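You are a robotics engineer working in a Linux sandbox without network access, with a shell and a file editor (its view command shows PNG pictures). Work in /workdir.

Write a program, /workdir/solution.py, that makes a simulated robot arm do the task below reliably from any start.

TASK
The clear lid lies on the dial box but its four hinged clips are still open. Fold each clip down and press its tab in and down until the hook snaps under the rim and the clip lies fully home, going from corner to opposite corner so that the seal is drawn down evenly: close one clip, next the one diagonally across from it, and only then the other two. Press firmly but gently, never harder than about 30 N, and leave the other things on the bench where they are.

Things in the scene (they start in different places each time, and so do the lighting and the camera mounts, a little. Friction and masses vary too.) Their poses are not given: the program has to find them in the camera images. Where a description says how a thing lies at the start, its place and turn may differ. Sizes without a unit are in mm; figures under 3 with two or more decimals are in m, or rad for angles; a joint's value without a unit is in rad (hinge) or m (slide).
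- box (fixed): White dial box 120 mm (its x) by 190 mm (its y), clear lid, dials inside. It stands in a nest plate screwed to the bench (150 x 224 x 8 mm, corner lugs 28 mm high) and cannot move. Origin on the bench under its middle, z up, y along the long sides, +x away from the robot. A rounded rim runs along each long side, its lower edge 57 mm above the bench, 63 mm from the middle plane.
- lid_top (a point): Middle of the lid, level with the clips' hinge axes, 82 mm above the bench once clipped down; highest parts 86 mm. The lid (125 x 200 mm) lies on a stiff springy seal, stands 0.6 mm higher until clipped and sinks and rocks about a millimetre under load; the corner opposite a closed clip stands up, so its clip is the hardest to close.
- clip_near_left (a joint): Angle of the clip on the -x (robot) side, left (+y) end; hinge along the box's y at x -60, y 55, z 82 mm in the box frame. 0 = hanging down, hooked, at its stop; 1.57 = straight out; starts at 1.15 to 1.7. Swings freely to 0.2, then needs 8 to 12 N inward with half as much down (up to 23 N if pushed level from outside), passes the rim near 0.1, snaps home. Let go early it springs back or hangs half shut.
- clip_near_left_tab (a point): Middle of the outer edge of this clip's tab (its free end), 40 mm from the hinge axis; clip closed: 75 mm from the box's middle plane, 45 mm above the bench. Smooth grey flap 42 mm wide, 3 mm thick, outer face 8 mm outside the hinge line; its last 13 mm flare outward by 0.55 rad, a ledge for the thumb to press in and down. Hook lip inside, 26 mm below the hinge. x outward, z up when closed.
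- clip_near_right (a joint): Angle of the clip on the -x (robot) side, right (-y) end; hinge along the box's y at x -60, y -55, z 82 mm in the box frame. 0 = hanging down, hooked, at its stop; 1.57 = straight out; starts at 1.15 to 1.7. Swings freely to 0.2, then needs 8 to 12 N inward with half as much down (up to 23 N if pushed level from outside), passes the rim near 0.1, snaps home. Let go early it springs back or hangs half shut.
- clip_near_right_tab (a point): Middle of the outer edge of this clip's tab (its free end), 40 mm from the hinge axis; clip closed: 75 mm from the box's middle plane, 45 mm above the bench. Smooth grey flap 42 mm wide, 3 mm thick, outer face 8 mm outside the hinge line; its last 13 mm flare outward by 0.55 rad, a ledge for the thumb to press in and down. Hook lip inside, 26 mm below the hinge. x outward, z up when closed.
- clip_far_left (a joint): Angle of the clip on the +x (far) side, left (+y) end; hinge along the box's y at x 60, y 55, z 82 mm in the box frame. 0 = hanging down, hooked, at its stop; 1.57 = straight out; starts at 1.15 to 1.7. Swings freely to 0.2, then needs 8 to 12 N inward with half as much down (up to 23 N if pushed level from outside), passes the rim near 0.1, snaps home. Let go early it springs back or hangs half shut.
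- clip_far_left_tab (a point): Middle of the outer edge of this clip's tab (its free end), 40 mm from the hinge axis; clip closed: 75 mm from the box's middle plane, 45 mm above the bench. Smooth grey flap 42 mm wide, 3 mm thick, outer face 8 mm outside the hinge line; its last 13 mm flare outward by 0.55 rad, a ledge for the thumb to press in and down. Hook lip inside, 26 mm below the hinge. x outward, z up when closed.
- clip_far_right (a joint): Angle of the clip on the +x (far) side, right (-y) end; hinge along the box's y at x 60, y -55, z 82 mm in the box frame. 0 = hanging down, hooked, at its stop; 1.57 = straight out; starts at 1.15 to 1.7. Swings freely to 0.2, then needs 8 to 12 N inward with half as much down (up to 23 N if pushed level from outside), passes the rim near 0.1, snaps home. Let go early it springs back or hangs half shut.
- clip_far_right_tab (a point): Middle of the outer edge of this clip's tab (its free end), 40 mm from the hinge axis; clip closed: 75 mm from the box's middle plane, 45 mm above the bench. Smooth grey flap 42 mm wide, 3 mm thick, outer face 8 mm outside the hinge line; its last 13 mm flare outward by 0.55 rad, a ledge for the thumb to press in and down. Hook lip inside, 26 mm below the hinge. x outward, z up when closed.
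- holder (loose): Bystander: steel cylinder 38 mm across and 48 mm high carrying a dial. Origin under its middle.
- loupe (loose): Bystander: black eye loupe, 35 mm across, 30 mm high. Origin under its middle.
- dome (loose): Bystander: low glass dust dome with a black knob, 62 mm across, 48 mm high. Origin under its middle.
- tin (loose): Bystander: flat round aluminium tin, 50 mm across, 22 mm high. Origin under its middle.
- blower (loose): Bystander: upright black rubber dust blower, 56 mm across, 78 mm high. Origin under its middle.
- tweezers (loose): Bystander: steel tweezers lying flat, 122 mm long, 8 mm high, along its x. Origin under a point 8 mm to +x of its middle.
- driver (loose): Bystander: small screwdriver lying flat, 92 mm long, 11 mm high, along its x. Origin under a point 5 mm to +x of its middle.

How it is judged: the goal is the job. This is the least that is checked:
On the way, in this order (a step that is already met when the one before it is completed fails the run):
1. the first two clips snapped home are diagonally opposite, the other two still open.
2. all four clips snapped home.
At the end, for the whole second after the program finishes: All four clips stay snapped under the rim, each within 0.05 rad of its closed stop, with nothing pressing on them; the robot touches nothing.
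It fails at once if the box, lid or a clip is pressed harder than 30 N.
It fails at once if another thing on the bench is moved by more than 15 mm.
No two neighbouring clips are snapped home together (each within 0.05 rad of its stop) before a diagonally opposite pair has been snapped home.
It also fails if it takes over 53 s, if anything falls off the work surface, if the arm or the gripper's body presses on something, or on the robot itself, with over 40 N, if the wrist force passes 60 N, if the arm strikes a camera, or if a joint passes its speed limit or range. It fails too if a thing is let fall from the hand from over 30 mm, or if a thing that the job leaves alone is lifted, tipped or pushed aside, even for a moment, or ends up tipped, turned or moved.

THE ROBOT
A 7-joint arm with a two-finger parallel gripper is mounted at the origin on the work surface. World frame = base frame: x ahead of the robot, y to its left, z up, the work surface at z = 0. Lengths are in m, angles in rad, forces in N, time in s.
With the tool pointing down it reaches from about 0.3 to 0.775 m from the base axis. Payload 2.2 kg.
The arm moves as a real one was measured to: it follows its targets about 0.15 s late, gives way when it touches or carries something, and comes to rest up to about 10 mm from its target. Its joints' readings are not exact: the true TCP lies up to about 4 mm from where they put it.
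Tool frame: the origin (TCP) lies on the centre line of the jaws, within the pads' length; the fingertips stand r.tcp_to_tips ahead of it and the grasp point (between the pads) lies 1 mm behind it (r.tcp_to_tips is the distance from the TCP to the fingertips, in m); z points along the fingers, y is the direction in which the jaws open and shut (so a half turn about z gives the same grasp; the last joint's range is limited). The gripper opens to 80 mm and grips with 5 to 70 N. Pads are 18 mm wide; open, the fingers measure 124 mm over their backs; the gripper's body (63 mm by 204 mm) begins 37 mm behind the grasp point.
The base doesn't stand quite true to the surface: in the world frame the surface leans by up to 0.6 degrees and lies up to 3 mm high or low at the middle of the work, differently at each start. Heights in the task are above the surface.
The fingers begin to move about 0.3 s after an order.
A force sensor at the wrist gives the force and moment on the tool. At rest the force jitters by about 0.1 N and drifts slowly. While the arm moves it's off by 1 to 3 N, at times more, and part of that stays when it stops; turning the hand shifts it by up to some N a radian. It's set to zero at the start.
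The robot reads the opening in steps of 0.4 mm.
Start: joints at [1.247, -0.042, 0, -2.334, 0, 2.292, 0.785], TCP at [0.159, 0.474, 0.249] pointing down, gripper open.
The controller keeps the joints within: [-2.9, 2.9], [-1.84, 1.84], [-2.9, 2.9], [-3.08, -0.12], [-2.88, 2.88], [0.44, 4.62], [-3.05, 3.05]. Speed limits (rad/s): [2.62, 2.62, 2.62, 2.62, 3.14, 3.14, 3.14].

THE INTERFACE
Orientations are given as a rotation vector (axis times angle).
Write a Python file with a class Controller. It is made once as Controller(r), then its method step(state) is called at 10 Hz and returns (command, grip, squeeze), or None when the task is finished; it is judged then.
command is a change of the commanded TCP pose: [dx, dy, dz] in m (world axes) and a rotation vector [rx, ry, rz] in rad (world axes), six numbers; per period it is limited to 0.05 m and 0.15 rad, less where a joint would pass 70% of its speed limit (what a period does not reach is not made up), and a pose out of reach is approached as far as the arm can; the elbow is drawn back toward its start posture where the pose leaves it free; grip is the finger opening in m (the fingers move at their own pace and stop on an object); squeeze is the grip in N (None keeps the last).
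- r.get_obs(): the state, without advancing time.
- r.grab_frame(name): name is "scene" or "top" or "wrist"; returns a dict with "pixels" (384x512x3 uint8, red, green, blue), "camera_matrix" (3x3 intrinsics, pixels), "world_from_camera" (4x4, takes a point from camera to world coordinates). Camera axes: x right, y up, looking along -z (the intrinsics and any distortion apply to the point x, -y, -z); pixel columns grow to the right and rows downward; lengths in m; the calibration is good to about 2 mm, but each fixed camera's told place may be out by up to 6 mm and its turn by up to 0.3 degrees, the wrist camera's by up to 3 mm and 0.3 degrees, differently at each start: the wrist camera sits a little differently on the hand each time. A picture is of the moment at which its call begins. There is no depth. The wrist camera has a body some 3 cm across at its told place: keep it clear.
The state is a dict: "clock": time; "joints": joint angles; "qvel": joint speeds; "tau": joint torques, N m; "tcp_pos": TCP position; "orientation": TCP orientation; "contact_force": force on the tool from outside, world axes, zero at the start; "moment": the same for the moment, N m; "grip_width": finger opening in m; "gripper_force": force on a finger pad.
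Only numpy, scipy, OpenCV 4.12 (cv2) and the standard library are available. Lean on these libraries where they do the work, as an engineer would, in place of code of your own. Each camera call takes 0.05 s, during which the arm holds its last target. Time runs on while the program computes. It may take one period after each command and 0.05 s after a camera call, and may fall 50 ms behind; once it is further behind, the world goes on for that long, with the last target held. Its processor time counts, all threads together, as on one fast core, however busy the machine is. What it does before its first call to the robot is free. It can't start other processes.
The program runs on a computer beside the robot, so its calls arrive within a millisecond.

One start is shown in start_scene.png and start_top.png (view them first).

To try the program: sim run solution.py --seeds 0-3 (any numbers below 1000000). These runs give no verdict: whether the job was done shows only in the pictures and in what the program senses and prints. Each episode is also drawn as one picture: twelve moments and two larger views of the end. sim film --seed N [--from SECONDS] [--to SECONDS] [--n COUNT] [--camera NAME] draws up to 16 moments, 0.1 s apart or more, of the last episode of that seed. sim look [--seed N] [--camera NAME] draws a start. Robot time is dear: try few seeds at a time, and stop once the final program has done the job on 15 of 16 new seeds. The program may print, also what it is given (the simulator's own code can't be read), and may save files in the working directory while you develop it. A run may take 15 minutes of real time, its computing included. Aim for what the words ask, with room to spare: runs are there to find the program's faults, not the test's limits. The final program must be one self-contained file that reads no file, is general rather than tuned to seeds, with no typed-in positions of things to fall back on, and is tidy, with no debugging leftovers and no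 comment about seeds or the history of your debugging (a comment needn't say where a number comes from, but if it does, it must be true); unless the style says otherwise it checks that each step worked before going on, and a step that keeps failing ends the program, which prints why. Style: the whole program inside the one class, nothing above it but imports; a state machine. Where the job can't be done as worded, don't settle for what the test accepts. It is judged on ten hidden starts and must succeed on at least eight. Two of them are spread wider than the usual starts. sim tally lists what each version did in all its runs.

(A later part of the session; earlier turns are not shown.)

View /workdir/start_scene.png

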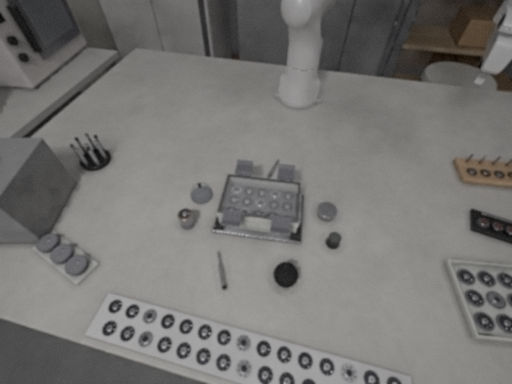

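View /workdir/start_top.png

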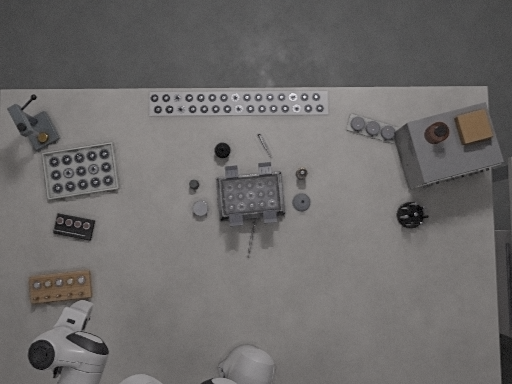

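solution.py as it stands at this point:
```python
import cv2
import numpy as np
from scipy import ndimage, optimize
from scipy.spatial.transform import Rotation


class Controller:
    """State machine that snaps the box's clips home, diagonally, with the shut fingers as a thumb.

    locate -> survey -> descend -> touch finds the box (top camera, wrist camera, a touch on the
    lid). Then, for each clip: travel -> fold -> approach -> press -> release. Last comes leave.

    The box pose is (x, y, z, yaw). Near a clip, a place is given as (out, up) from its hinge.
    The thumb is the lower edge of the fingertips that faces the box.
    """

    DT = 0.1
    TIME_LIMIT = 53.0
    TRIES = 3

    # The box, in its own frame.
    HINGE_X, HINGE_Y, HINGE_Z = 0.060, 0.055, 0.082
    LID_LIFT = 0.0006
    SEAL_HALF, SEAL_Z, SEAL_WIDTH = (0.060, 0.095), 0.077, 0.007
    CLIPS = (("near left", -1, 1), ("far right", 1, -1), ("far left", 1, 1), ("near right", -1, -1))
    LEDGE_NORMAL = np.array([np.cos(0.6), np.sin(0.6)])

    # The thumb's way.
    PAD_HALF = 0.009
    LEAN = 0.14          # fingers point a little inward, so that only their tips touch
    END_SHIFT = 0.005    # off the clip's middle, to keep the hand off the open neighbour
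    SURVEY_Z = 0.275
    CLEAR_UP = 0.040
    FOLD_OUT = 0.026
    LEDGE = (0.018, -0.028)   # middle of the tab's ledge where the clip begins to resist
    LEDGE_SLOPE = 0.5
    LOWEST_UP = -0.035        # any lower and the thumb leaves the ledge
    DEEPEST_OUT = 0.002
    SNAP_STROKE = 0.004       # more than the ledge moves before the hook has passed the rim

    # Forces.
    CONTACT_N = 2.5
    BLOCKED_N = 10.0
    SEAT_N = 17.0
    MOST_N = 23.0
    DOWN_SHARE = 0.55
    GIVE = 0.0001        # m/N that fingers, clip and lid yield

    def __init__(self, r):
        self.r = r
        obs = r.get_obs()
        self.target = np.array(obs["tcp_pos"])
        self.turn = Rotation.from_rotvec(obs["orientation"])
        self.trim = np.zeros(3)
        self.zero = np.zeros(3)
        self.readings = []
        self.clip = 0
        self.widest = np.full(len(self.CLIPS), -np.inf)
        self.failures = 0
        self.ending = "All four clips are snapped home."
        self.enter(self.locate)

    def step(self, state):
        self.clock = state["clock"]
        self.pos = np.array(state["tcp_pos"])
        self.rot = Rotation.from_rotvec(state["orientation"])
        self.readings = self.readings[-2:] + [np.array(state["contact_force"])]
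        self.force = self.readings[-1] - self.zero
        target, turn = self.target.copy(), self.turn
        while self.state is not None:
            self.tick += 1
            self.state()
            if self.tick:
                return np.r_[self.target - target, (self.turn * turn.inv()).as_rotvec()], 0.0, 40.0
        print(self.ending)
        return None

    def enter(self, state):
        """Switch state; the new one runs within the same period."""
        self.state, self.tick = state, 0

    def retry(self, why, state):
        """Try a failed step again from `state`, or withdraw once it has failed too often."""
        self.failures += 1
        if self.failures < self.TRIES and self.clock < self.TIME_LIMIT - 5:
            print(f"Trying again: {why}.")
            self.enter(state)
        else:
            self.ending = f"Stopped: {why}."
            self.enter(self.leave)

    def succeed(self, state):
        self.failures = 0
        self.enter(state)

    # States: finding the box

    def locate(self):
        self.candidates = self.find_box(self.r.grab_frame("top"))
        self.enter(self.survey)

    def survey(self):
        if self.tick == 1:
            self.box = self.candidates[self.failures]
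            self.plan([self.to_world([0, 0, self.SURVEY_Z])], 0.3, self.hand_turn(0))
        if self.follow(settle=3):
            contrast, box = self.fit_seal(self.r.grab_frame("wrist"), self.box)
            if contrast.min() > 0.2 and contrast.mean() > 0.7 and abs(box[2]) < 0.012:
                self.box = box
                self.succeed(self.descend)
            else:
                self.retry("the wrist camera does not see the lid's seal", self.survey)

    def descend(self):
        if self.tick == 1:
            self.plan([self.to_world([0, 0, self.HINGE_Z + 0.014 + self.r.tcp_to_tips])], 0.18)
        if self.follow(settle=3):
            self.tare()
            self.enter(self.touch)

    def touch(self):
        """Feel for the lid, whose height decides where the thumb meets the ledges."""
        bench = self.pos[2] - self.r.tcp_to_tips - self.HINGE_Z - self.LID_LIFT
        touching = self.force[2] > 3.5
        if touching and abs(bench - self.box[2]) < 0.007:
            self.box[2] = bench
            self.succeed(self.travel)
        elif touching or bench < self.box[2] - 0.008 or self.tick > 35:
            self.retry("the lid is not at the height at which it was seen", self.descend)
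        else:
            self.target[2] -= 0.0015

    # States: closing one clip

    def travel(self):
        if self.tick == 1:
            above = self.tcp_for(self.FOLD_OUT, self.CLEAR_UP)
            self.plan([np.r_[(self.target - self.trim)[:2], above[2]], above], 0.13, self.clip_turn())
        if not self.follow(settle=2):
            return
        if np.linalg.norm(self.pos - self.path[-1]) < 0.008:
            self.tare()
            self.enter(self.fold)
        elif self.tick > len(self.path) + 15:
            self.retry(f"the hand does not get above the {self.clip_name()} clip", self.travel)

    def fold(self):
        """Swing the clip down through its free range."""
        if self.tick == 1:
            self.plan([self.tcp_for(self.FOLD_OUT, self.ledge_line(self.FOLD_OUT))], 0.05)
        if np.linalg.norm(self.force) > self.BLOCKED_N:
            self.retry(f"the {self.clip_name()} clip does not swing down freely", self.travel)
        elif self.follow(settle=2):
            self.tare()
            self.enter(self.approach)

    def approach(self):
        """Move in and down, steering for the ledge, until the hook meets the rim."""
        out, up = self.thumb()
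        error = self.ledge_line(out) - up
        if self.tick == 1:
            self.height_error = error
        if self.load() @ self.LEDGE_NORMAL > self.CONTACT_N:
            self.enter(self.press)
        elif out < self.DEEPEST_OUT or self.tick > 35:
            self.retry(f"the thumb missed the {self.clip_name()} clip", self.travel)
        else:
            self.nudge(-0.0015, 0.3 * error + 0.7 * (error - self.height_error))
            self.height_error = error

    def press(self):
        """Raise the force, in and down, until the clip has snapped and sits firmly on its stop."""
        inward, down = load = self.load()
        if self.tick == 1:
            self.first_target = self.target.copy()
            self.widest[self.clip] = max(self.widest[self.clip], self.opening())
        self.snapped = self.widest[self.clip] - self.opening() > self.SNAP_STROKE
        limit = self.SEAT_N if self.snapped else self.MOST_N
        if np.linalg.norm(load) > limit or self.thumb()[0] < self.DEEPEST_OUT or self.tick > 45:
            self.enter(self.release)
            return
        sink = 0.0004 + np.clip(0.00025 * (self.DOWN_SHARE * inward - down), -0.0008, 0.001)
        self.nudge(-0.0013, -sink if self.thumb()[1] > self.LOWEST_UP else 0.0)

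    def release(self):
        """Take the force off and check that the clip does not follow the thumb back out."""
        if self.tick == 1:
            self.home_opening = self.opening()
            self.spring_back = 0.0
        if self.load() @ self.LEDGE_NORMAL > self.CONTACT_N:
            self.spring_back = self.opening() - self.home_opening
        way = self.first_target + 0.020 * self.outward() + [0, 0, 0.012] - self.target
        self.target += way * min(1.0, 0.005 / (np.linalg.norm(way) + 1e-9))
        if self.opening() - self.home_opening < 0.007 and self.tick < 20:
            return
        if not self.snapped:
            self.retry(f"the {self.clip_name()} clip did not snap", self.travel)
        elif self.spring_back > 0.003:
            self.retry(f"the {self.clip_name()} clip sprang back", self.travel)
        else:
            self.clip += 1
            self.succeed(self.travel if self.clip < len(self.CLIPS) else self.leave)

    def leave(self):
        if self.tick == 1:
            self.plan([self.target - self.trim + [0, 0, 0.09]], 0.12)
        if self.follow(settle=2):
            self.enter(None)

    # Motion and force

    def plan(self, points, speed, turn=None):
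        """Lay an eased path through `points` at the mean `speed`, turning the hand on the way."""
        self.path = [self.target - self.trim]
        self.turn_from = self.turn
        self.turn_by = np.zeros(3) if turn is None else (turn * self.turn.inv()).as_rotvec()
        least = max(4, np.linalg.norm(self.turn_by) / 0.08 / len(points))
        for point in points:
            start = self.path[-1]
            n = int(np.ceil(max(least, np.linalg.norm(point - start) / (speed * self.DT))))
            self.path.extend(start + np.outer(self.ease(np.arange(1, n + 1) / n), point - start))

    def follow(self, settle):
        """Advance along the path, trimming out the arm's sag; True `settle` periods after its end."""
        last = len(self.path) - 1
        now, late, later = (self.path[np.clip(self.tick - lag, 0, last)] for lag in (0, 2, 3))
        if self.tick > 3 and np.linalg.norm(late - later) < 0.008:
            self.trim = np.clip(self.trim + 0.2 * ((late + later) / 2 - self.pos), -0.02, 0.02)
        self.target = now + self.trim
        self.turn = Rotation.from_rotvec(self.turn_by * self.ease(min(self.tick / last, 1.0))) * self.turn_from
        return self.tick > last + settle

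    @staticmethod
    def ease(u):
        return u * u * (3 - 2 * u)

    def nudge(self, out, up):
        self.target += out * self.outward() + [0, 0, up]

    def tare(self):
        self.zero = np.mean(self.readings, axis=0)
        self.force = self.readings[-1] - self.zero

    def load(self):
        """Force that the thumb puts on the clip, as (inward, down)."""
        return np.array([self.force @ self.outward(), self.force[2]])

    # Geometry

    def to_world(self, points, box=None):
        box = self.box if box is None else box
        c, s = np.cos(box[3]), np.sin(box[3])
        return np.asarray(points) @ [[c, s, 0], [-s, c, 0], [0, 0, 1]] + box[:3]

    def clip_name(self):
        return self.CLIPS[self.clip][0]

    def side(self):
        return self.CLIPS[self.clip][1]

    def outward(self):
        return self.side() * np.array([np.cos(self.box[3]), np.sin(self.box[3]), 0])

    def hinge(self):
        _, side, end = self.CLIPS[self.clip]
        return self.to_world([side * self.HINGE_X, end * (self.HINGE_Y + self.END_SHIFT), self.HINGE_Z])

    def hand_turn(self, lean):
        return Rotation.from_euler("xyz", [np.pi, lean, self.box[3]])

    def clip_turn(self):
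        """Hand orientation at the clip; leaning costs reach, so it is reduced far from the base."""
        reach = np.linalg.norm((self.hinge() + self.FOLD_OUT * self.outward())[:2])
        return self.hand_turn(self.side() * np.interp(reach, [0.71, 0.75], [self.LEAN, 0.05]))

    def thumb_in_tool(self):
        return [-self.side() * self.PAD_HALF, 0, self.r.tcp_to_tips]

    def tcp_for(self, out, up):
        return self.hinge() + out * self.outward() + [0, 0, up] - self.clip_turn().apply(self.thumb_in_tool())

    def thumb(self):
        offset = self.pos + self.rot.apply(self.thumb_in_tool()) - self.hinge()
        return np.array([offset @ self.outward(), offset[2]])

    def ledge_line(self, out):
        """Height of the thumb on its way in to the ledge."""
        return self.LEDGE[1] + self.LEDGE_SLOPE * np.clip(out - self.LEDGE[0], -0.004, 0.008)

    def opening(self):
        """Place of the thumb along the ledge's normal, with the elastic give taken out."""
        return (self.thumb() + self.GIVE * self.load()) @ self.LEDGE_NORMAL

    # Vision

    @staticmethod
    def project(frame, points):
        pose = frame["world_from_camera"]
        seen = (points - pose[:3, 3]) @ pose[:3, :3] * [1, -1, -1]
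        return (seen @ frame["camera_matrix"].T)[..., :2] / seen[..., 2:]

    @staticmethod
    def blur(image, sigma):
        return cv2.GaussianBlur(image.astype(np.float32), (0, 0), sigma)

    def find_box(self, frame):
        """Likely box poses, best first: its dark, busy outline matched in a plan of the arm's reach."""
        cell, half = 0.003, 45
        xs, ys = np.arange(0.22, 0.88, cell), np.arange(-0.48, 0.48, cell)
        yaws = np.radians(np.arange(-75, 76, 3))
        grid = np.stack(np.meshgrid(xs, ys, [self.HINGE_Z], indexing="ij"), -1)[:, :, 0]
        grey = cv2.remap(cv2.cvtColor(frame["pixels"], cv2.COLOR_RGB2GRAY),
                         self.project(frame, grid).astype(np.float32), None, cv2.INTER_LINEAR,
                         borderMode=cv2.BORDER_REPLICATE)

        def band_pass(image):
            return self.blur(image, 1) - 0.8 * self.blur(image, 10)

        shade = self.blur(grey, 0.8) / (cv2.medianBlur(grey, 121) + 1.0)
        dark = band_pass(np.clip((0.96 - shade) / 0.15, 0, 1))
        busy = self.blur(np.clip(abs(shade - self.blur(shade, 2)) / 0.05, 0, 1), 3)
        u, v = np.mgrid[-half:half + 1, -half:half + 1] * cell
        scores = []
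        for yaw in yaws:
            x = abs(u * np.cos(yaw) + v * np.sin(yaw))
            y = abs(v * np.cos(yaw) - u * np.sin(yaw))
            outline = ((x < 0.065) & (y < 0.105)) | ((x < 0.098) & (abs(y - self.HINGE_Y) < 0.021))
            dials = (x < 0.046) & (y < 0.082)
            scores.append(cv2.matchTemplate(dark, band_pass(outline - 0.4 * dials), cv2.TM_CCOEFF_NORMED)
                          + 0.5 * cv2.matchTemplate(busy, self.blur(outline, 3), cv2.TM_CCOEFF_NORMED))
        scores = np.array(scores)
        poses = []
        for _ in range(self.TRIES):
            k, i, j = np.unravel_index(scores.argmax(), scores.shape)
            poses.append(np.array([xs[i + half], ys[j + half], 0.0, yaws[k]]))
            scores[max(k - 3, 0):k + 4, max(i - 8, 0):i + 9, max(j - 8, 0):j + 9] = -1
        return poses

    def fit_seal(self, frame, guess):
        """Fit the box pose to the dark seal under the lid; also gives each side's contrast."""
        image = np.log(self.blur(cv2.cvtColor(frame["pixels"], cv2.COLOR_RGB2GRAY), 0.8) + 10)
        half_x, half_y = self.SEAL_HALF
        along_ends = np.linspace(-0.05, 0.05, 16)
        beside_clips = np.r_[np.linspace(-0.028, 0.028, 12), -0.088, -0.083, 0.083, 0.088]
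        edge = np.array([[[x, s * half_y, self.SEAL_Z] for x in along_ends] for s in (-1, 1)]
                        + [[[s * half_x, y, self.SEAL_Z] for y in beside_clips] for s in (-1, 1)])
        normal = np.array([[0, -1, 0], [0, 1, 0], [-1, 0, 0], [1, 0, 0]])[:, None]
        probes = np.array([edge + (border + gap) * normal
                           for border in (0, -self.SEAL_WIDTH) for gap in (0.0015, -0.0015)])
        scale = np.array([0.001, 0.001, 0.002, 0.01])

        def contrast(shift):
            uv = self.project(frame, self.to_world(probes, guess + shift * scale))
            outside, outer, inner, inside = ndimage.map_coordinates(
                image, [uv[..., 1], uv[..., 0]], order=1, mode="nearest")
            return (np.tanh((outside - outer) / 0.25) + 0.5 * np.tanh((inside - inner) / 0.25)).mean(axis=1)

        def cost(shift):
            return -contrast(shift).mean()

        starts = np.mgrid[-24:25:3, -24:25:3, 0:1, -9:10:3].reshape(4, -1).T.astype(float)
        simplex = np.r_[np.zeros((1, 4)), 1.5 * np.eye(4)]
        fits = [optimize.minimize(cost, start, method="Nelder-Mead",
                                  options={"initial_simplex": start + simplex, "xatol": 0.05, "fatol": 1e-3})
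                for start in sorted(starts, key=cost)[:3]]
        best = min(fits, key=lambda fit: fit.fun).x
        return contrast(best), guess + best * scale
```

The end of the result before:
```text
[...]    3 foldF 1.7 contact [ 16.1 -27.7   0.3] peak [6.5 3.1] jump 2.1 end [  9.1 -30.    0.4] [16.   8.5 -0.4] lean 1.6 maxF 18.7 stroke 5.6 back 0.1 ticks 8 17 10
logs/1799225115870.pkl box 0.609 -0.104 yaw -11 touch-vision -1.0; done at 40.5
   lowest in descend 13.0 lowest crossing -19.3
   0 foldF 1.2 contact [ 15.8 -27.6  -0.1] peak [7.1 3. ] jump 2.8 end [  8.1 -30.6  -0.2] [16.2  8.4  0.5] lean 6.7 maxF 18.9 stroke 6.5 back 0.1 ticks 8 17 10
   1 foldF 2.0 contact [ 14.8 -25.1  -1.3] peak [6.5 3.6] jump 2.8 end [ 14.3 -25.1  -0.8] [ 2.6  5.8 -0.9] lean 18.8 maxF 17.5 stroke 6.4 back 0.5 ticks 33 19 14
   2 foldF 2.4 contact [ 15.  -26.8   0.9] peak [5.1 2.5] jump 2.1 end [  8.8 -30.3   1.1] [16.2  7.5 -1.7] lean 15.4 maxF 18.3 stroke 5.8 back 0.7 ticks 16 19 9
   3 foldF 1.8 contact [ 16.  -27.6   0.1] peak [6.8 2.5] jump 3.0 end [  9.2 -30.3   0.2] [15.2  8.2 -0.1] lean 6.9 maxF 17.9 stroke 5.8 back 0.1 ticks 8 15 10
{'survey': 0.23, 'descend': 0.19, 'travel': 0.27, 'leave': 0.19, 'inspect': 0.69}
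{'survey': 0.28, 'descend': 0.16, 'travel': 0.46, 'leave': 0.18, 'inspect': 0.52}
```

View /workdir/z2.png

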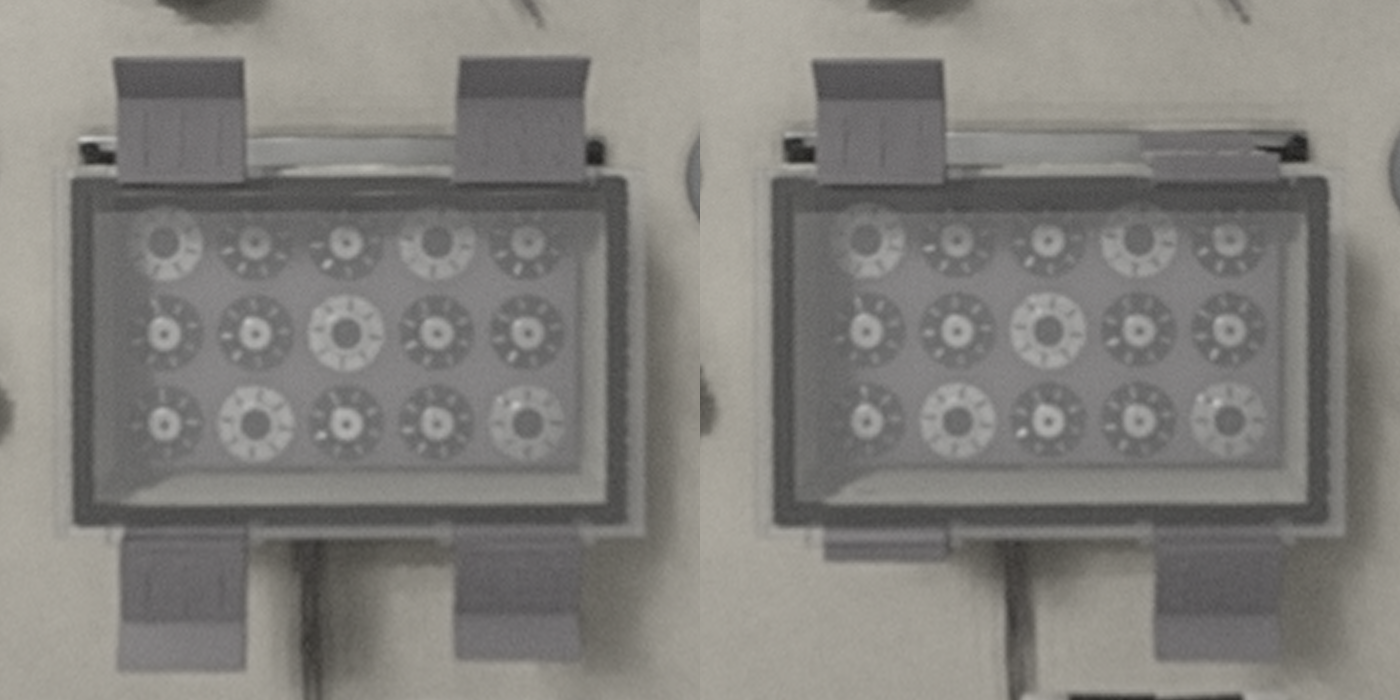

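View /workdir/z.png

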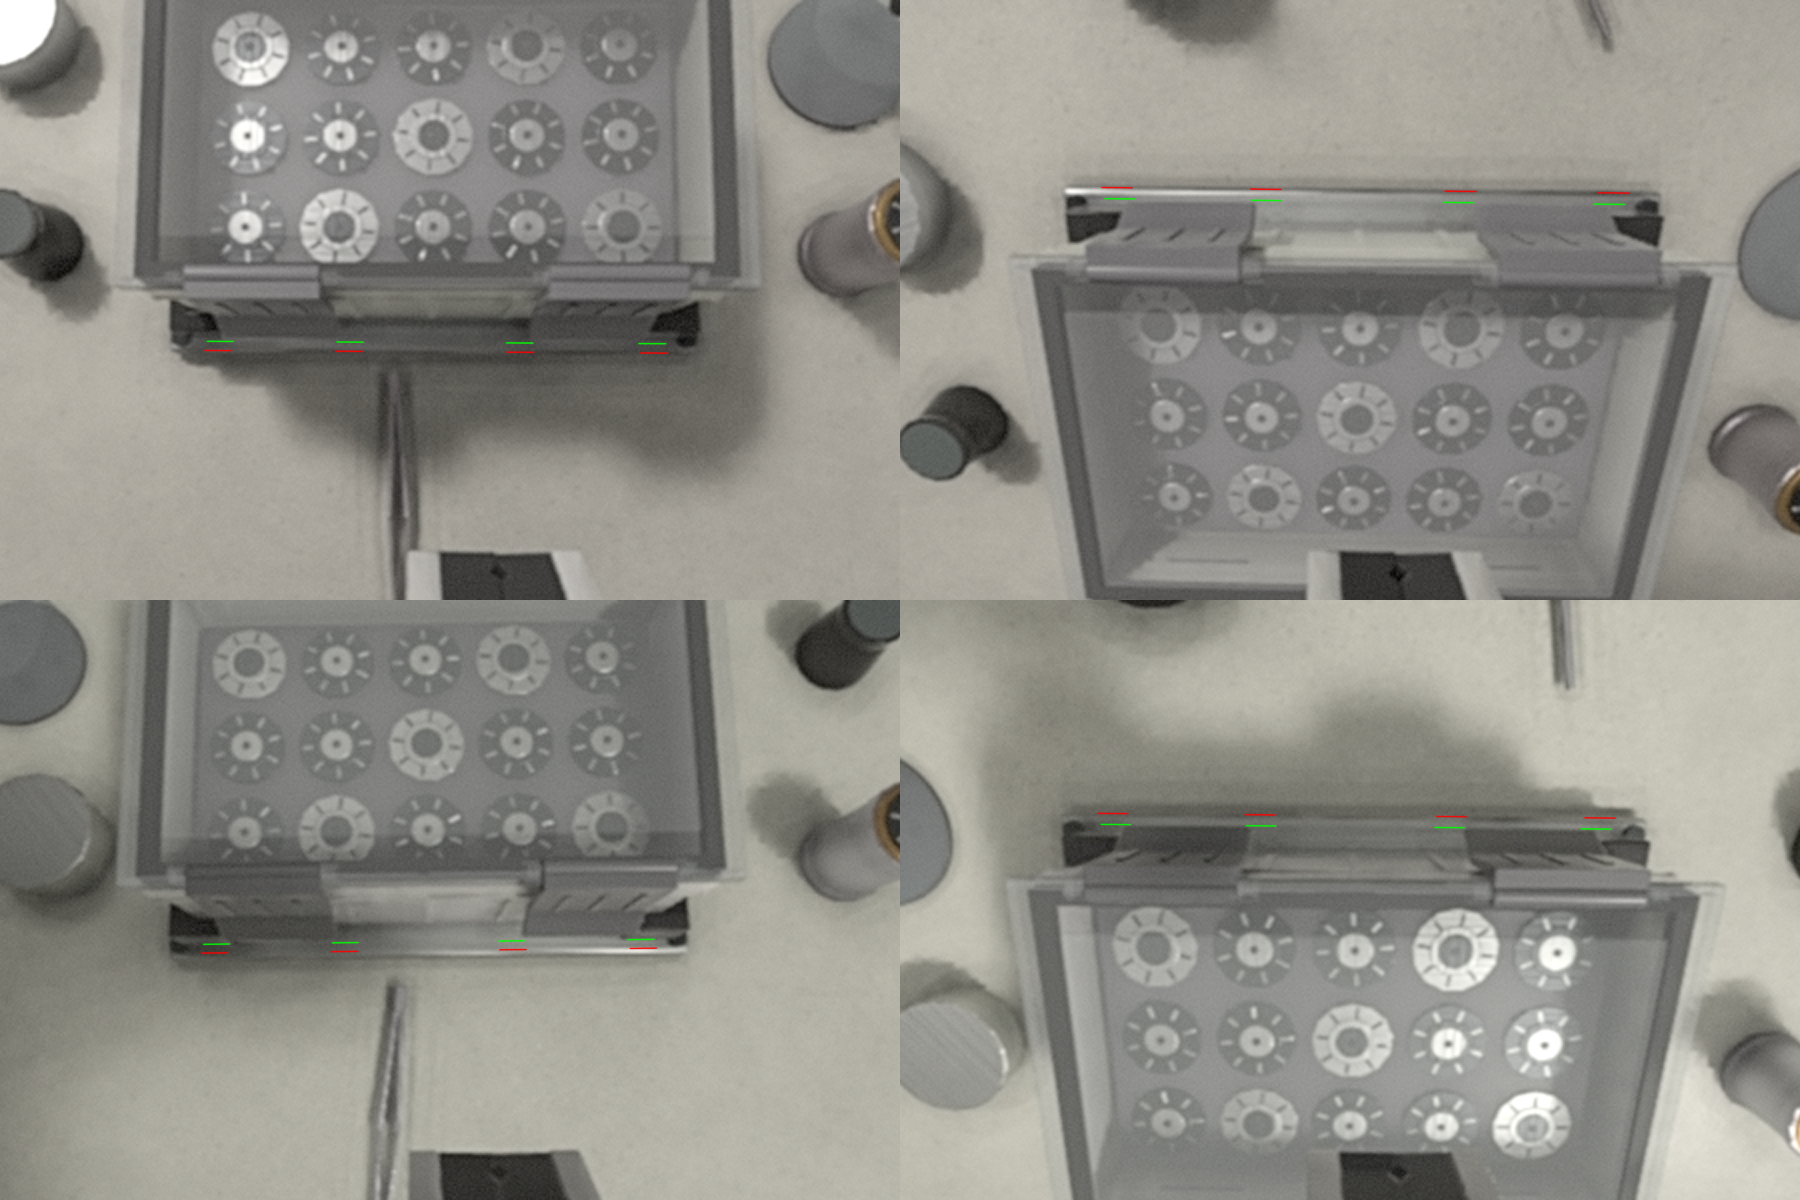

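```bash
cd /workdir; python3 - <<'E'
s=open('solution.py').read()
a=s.index("        self.snapped = self.widest"); b=s.index("            self.enter(self.release)")
s=s[:a]+'''        out, up = self.thumb()
        on_ledge = up > self.LOWEST_UP
        snapped = self.widest[self.clip] - self.opening() > self.SNAP_STROKE
        loaded = np.linalg.norm(load) > (self.SEAT_N if snapped and on_ledge else self.MOST_N)
        if loaded or out < self.DEEPEST_OUT or self.tick > 45:
            self.seated = snapped and loaded
'''+s[b:]
s=s.replace("-sink if self.thumb()[1] > self.LOWEST_UP else 0.0","-sink if on_ledge else 0.0").replace("if not self.snapped:","if not self.seated:").replace("clip did not snap\"","clip did not snap home\"")
open('solution.py','w').write(s)
E
sed -n 1,215p solution.py; sim run solution.py --seeds 1000-1007
```

```text
import cv2
import numpy as np
from scipy import ndimage, optimize
from scipy.spatial.transform import Rotation


class Controller:
    """State machine that snaps the box's clips home, diagonally, with the shut fingers as a thumb.

    locate -> survey -> descend -> touch finds the box (top camera, wrist camera, a touch on the
    lid). Then, for each clip: travel -> fold -> approach -> press -> release. Last comes leave.

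    The box pose is (x, y, z, yaw). Near a clip, a place is given as (out, up) from its hinge.
    The thumb is the lower edge of the fingertips that faces the box.
    """

    DT = 0.1
    TIME_LIMIT = 53.0
    TRIES = 3

    # The box, in its own frame.
    HINGE_X, HINGE_Y, HINGE_Z = 0.060, 0.055, 0.082
    LID_LIFT = 0.0006
    SEAL_HALF, SEAL_Z, SEAL_WIDTH = (0.060, 0.095), 0.077, 0.007
    CLIPS = (("near left", -1, 1), ("far right", 1, -1), ("far left", 1, 1), ("near right", -1, -1))
    LEDGE_NORMAL = np.array([np.cos(0.6), np.sin(0.6)])

    # The thumb's way.
    PAD_HALF = 0.009
    LEAN = 0.14          # fingers point a little inward, so that only their tips touch
    END_SHIFT = 0.005    # off the clip's middle, to keep the hand off the open neighbour
    SURVEY_Z = 0.275
    CLEAR_UP = 0.040
    FOLD_OUT = 0.026
    LEDGE = (0.018, -0.028)   # middle of the tab's ledge where the clip begins to resist
    LEDGE_SLOPE = 0.5
    LOWEST_UP = -0.035        # any lower and the thumb leaves the ledge
    DEEPEST_OUT = 0.002
    SNAP_STROKE = 0.004       # more than the ledge moves before the hook has passed the rim

    # Forces.
    CONTACT_N = 2.5
    BLOCKED_N = 10.0
    SEAT_N = 17.0
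    MOST_N = 23.0
    DOWN_SHARE = 0.55
    GIVE = 0.0001        # m/N that fingers, clip and lid yield

    def __init__(self, r):
        self.r = r
        obs = r.get_obs()
        self.target = np.array(obs["tcp_pos"])
        self.turn = Rotation.from_rotvec(obs["orientation"])
        self.trim = np.zeros(3)
        self.zero = np.zeros(3)
        self.readings = []
        self.clip = 0
        self.widest = np.full(len(self.CLIPS), -np.inf)
        self.failures = 0
        self.ending = "All four clips are snapped home."
        self.enter(self.locate)

    def step(self, state):
        self.clock = state["clock"]
        self.pos = np.array(state["tcp_pos"])
        self.rot = Rotation.from_rotvec(state["orientation"])
        self.readings = self.readings[-2:] + [np.array(state["contact_force"])]
        self.force = self.readings[-1] - self.zero
        target, turn = self.target.copy(), self.turn
        while self.state is not None:
            self.tick += 1
            self.state()
            if self.tick:
                return np.r_[self.target - target, (self.turn * turn.inv()).as_rotvec()], 0.0, 40.0
        print(self.ending)
        return None

    def enter(self, state):
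        """Switch state; the new one runs within the same period."""
        self.state, self.tick = state, 0

    def retry(self, why, state):
        """Try a failed step again from `state`, or withdraw once it has failed too often."""
        self.failures += 1
        if self.failures < self.TRIES and self.clock < self.TIME_LIMIT - 5:
            print(f"Trying again: {why}.")
            self.enter(state)
        else:
            self.ending = f"Stopped: {why}."
            self.enter(self.leave)

    def succeed(self, state):
        self.failures = 0
        self.enter(state)

    # States: finding the box

    def locate(self):
        self.candidates = self.find_box(self.r.grab_frame("top"))
        self.enter(self.survey)

    def survey(self):
        if self.tick == 1:
            self.box = self.candidates[self.failures]
            self.plan([self.to_world([0, 0, self.SURVEY_Z])], 0.3, self.hand_turn(0))
        if self.follow(settle=3):
            contrast, box = self.fit_seal(self.r.grab_frame("wrist"), self.box)
            if contrast.min() > 0.2 and contrast.mean() > 0.7 and abs(box[2]) < 0.012:
                self.box = box
                self.succeed(self.descend)
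            else:
                self.retry("the wrist camera does not see the lid's seal", self.survey)

    def descend(self):
        if self.tick == 1:
            self.plan([self.to_world([0, 0, self.HINGE_Z + 0.014 + self.r.tcp_to_tips])], 0.18)
        if self.follow(settle=3):
            self.tare()
            self.enter(self.touch)

    def touch(self):
        """Feel for the lid, whose height decides where the thumb meets the ledges."""
        bench = self.pos[2] - self.r.tcp_to_tips - self.HINGE_Z - self.LID_LIFT
        touching = self.force[2] > 3.5
        if touching and abs(bench - self.box[2]) < 0.007:
            self.box[2] = bench
            self.succeed(self.travel)
        elif touching or bench < self.box[2] - 0.008 or self.tick > 35:
            self.retry("the lid is not at the height at which it was seen", self.descend)
        else:
            self.target[2] -= 0.0015

    # States: closing one clip

    def travel(self):
        if self.tick == 1:
            above = self.tcp_for(self.FOLD_OUT, self.CLEAR_UP)
            self.plan([np.r_[(self.target - self.trim)[:2], above[2]], above], 0.13, self.clip_turn())
        if not self.follow(settle=2):
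            return
        if np.linalg.norm(self.pos - self.path[-1]) < 0.008:
            self.tare()
            self.enter(self.fold)
        elif self.tick > len(self.path) + 15:
            self.retry(f"the hand does not get above the {self.clip_name()} clip", self.travel)

    def fold(self):
        """Swing the clip down through its free range."""
        if self.tick == 1:
            self.plan([self.tcp_for(self.FOLD_OUT, self.ledge_line(self.FOLD_OUT))], 0.05)
        if np.linalg.norm(self.force) > self.BLOCKED_N:
            self.retry(f"the {self.clip_name()} clip does not swing down freely", self.travel)
        elif self.follow(settle=2):
            self.tare()
            self.enter(self.approach)

    def approach(self):
        """Move in and down, steering for the ledge, until the hook meets the rim."""
        out, up = self.thumb()
        error = self.ledge_line(out) - up
        if self.tick == 1:
            self.height_error = error
        if self.load() @ self.LEDGE_NORMAL > self.CONTACT_N:
            self.enter(self.press)
        elif out < self.DEEPEST_OUT or self.tick > 35:
            self.retry(f"the thumb missed the {self.clip_name()} clip", self.travel)
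        else:
            self.nudge(-0.0015, 0.3 * error + 0.7 * (error - self.height_error))
            self.height_error = error

    def press(self):
        """Raise the force, in and down, until the clip has snapped and sits firmly on its stop."""
        inward, down = load = self.load()
        if self.tick == 1:
            self.first_target = self.target.copy()
            self.widest[self.clip] = max(self.widest[self.clip], self.opening())
        out, up = self.thumb()
        on_ledge = up > self.LOWEST_UP
        snapped = self.widest[self.clip] - self.opening() > self.SNAP_STROKE
        loaded = np.linalg.norm(load) > (self.SEAT_N if snapped and on_ledge else self.MOST_N)
        if loaded or out < self.DEEPEST_OUT or self.tick > 45:
            self.seated = snapped and loaded
            self.enter(self.release)
            return
        sink = 0.0004 + np.clip(0.00025 * (self.DOWN_SHARE * inward - down), -0.0008, 0.001)
        self.nudge(-0.0013, -sink if on_ledge else 0.0)

    def release(self):
        """Take the force off and check that the clip does not follow the thumb back out."""
        if self.tick == 1:
            self.home_opening = self.opening()
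            self.spring_back = 0.0
        if self.load() @ self.LEDGE_NORMAL > self.CONTACT_N:
            self.spring_back = self.opening() - self.home_opening
        way = self.first_target + 0.020 * self.outward() + [0, 0, 0.012] - self.target
        self.target += way * min(1.0, 0.005 / (np.linalg.norm(way) + 1e-9))
        if self.opening() - self.home_opening < 0.007 and self.tick < 20:
            return
        if not self.seated:
            self.retry(f"the {self.clip_name()} clip did not snap home", self.travel)
        elif self.spring_back > 0.003:
            self.retry(f"the {self.clip_name()} clip sprang back", self.travel)
        else:
            self.clip += 1
            self.succeed(self.travel if self.clip < len(self.CLIPS) else self.leave)

    def leave(self):
        if self.tick == 1:
            self.plan([self.target - self.trim + [0, 0, 0.09]], 0.12)
        if self.follow(settle=2):
            self.enter(None)

    # Motion and force

    def plan(self, points, speed, turn=None):
seed 1000: ran (37.58 s, 0.08 s of it while the program computed)
  peaks (forces smoothed over 0.04 s; joint_speed as a share of its limit): {'wrist_N': 18.58, 'joint_speed': 0.33}
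  printed:
    All four clips are snapped home.
seed 1001: ran (37.24 s, 0.14 s of it while the program computed)
  peaks (forces smoothed over 0.04 s; joint_speed as a share of its limit): {'wrist_N': 18.1, 'joint_speed': 0.31}
  printed:
    All four clips are snapped home.
seed 1002: ran (38.04 s, 0.14 s of it while the program computed)
  peaks (forces smoothed over 0.04 s; joint_speed as a share of its limit): {'wrist_N': 18.74, 'joint_speed': 0.3}
  printed:
    All four clips are snapped home.
seed 1003: ran (37.94 s, 0.14 s of it while the program computed)
  peaks (forces smoothed over 0.04 s; joint_speed as a share of its limit): {'wrist_N': 19.85, 'joint_speed': 0.34}
  printed:
    All four clips are snapped home.
seed 1004: ran (37.83 s, 0.12 s of it while the program computed)
  peaks (forces smoothed over 0.04 s; joint_speed as a share of its limit): {'wrist_N': 18.06, 'joint_speed': 0.28}
  printed:
    All four clips are snapped home.
seed 1005: ran (37.63 s, 0.12 s of it while the program computed)
  peaks (forces smoothed over 0.04 s; joint_speed as a share of its limit): {'wrist_N': 18.26, 'joint_speed': 0.3}
  printed:
    All four clips are snapped home.
seed 1006: ran (37.63 s, 0.13 s of it while the program computed)
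  peaks (forces smoothed over 0.04 s; joint_speed as a share of its limit): {'wrist_N': 18.88, 'joint_speed': 0.38}
  printed:
    All four clips are snapped home.
seed 1007: ran (37.63 s, 0.13 s of it while the program computed)
  peaks (forces smoothed over 0.04 s; joint_speed as a share of its limit): {'wrist_N': 19.03, 'joint_speed': 0.34}
  printed:
    All four clips are snapped home.
seed 1000 drawn, picture: /workdir/pics/film_17_1000.png
seed 1001 drawn, picture: /workdir/pics/film_17_1001.png
seed 1002 drawn, picture: /workdir/pics/film_17_1002.png
seed 1003 drawn, picture: /workdir/pics/film_17_1003.png
seed 1004 drawn, picture: /workdir/pics/film_17_1004.png
seed 1005 drawn, picture: /workdir/pics/film_17_1005.png
seed 1006 drawn, picture: /workdir/pics/film_17_1006.png
seed 1007 drawn, picture: /workdir/pics/film_17_1007.png
8 run
```

```bash
cd /workdir; sim run solution.py --seeds 1008-1015 | grep -v drawn; python3 - <<'E'
import cv2,glob,subprocess,numpy as np
im=[];tp=[]
for s in range(1000,1016):
    a=cv2.imread(glob.glob(f'pics/film_*_{s}.png')[0]); 
    tp.append(cv2.resize(cv2.hconcat([a[60:200,70:230],a[510:650,970:1130]]),None,fx=1.5,fy=1.5,interpolation=cv2.INTER_CUBIC))
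    im.append(cv2.resize(a[675:,:600],(480,360),interpolation=cv2.INTER_AREA))
cv2.imwrite('z.png',cv2.vconcat([cv2.hconcat(im[i:i+4]) for i in range(0,16,4)]))
cv2.imwrite('z2.png',cv2.vconcat([cv2.hconcat(tp[i:i+4]) for i in range(0,16,4)]))
E
sim tally
```

View /workdir/z.png

View /workdir/z2.png

```text
seed 1008: ran (37.97 s, 0.07 s of it while the program computed)
  peaks (forces smoothed over 0.04 s; joint_speed as a share of its limit): {'wrist_N': 19.39, 'joint_speed': 0.35}
  printed:
    All four clips are snapped home.
seed 1009: ran (37.75 s, 0.15 s of it while the program computed)
  peaks (forces smoothed over 0.04 s; joint_speed as a share of its limit): {'wrist_N': 18.88, 'joint_speed': 0.33}
  printed:
    All four clips are snapped home.
seed 1010: ran (37.25 s, 0.15 s of it while the program computed)
  peaks (forces smoothed over 0.04 s; joint_speed as a share of its limit): {'wrist_N': 18.83, 'joint_speed': 0.32}
  printed:
    All four clips are snapped home.
seed 1011: ran (38.23 s, 0.13 s of it while the program computed)
  peaks (forces smoothed over 0.04 s; joint_speed as a share of its limit): {'wrist_N': 19.44, 'joint_speed': 0.32}
  printed:
    All four clips are snapped home.
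seed 1012: ran (37.83 s, 0.12 s of it while the program computed)
  peaks (forces smoothed over 0.04 s; joint_speed as a share of its limit): {'wrist_N': 18.94, 'joint_speed': 0.37}
  printed:
    All four clips are snapped home.
seed 1013: ran (37.57 s, 0.17 s of it while the program computed)
  peaks (forces smoothed over 0.04 s; joint_speed as a share of its limit): {'wrist_N': 18.07, 'joint_speed': 0.32}
  printed:
    All four clips are snapped home.
seed 1014: ran (37.83 s, 0.12 s of it while the program computed)
  peaks (forces smoothed over 0.04 s; joint_speed as a share of its limit): {'wrist_N': 18.82, 'joint_speed': 0.32}
  printed:
    All four clips are snapped home.
seed 1015: ran (37.23 s, 0.12 s of it while the program computed)
  peaks (forces smoothed over 0.04 s; joint_speed as a share of its limit): {'wrist_N': 18.46, 'joint_speed': 0.29}
  printed:
    All four clips are snapped home.
8 run
version 1, probe.py: 1 runs, on seeds 0; peak wrist force 4 N, highest fall 0 mm, largest shift of a thing to be left alone 0 mm
version 2, probe.py: 3 runs, on seeds 1-3; peak wrist force 12 N, highest fall 0 mm, largest shift of a thing to be left alone 0 mm
version 3, dev.py: 1 runs, on seeds 1; peak wrist force 22 N, highest fall 0 mm, largest shift of a thing to be left alone 0 mm
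version 4, dev.py: 2 runs, on seeds 18,37; peak wrist force 17 N, highest fall 0 mm, largest shift of a thing to be left alone 0 mm
version 5, t1.py: 1 runs, on seeds 3; peak wrist force 19 N, highest fall 0 mm, largest shift of a thing to be left alone 0 mm
version 6, t2.py: 1 runs, on seeds 20; peak wrist force 19 N, highest fall 0 mm, largest shift of a thing to be left alone 0 mm
version 7, solution.py as it stands: 16 runs, on seeds 1000-1015; peak wrist force 20 N, highest fall 0 mm, largest shift of a thing to be left alone 0 mm
```

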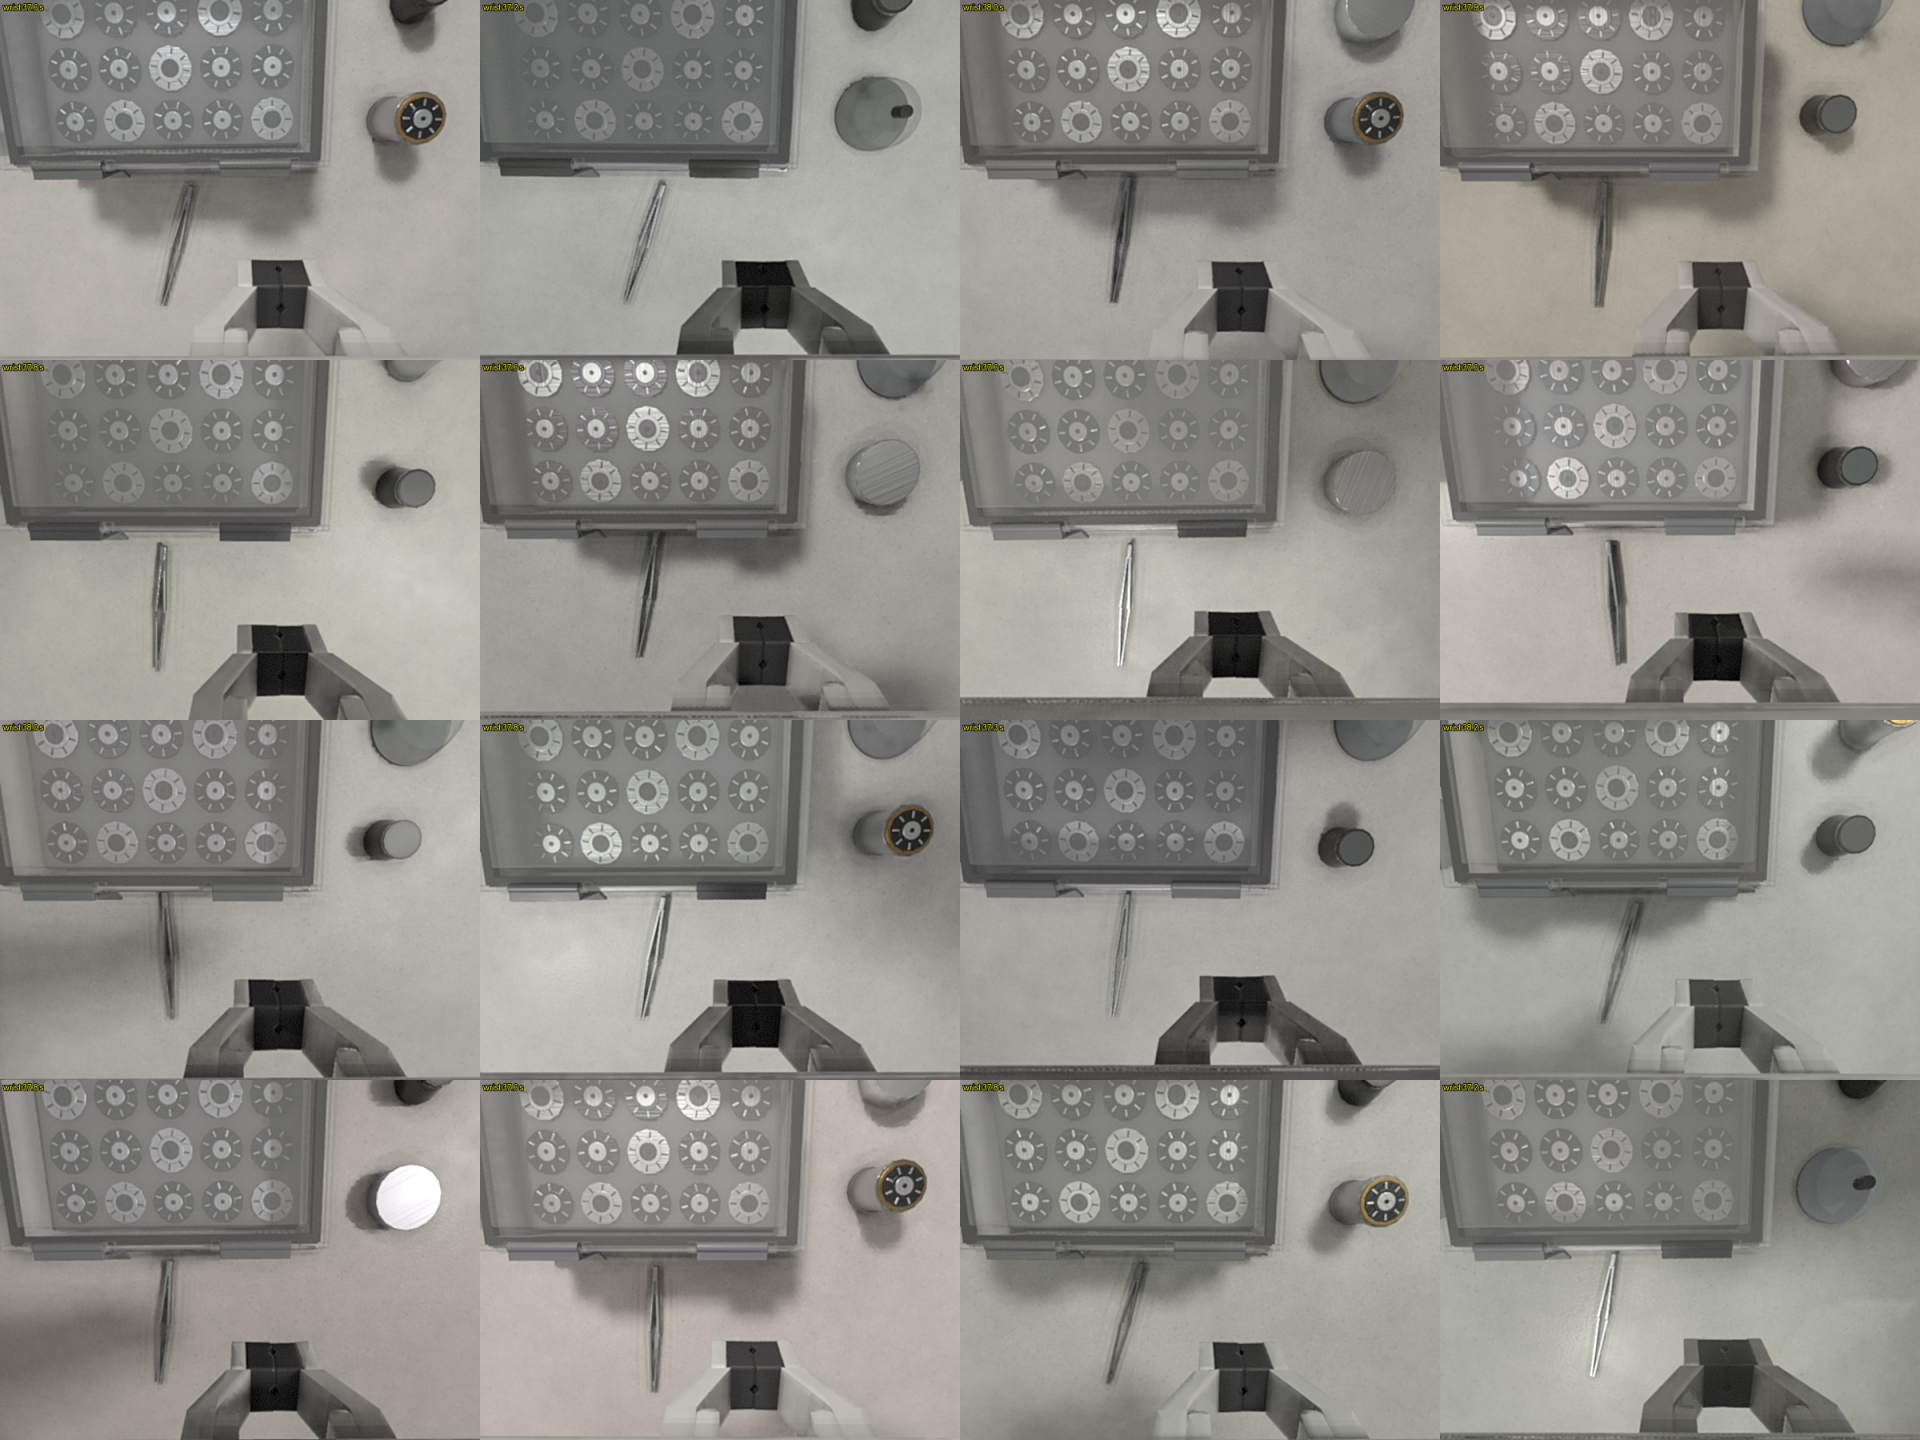

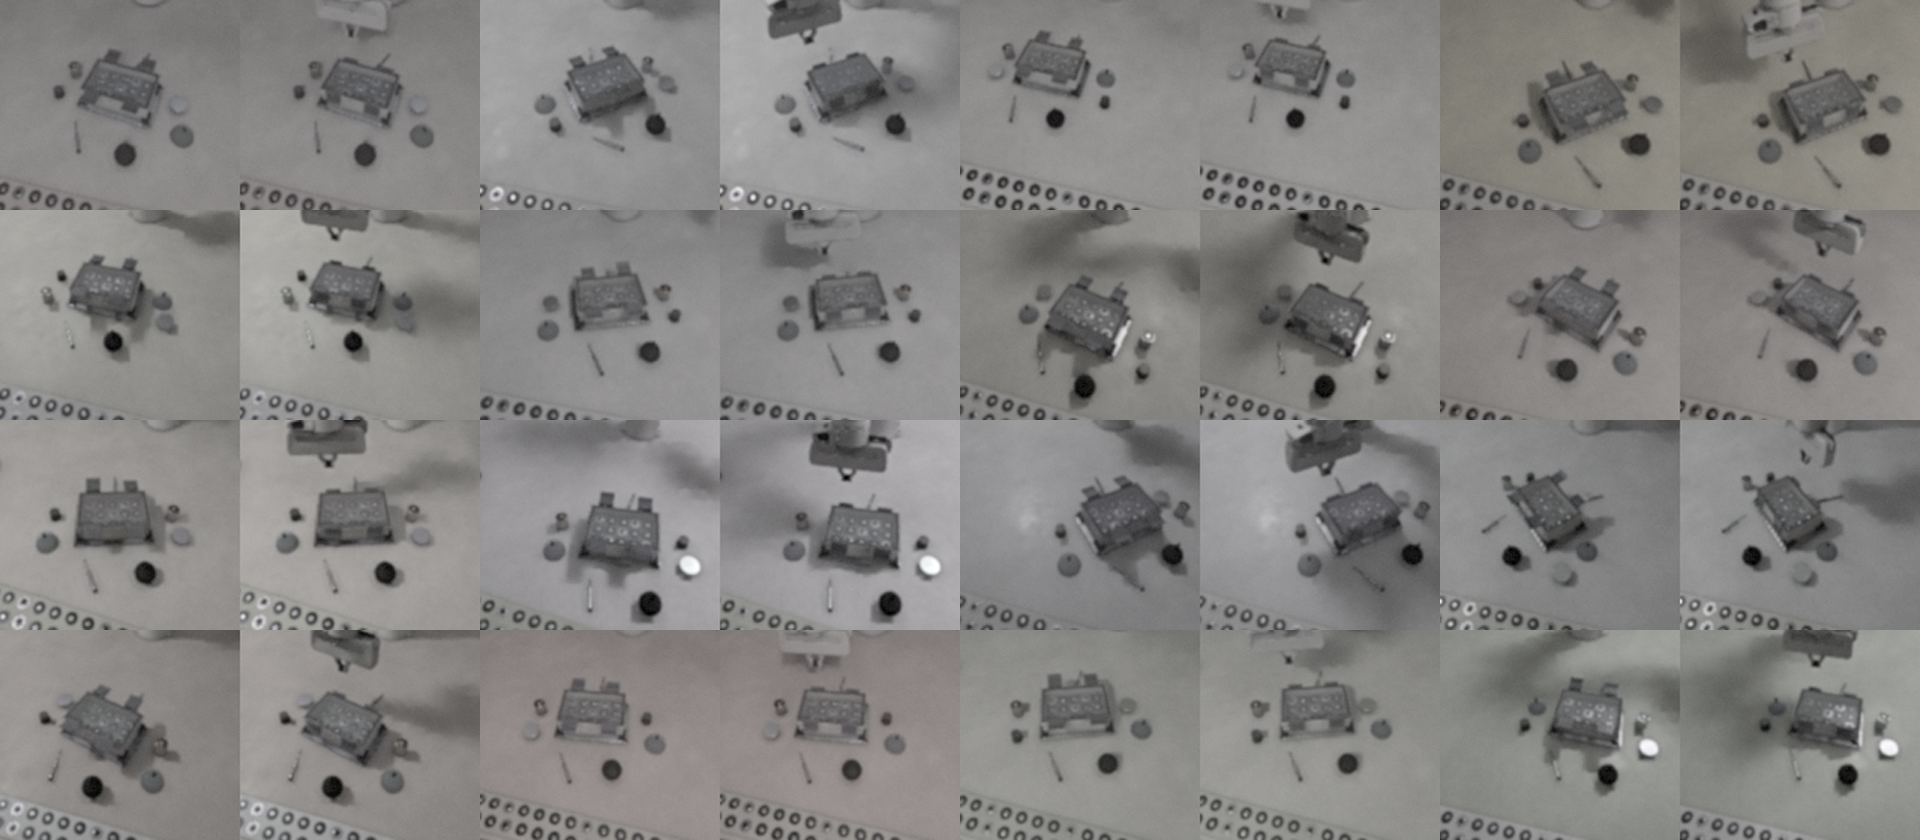

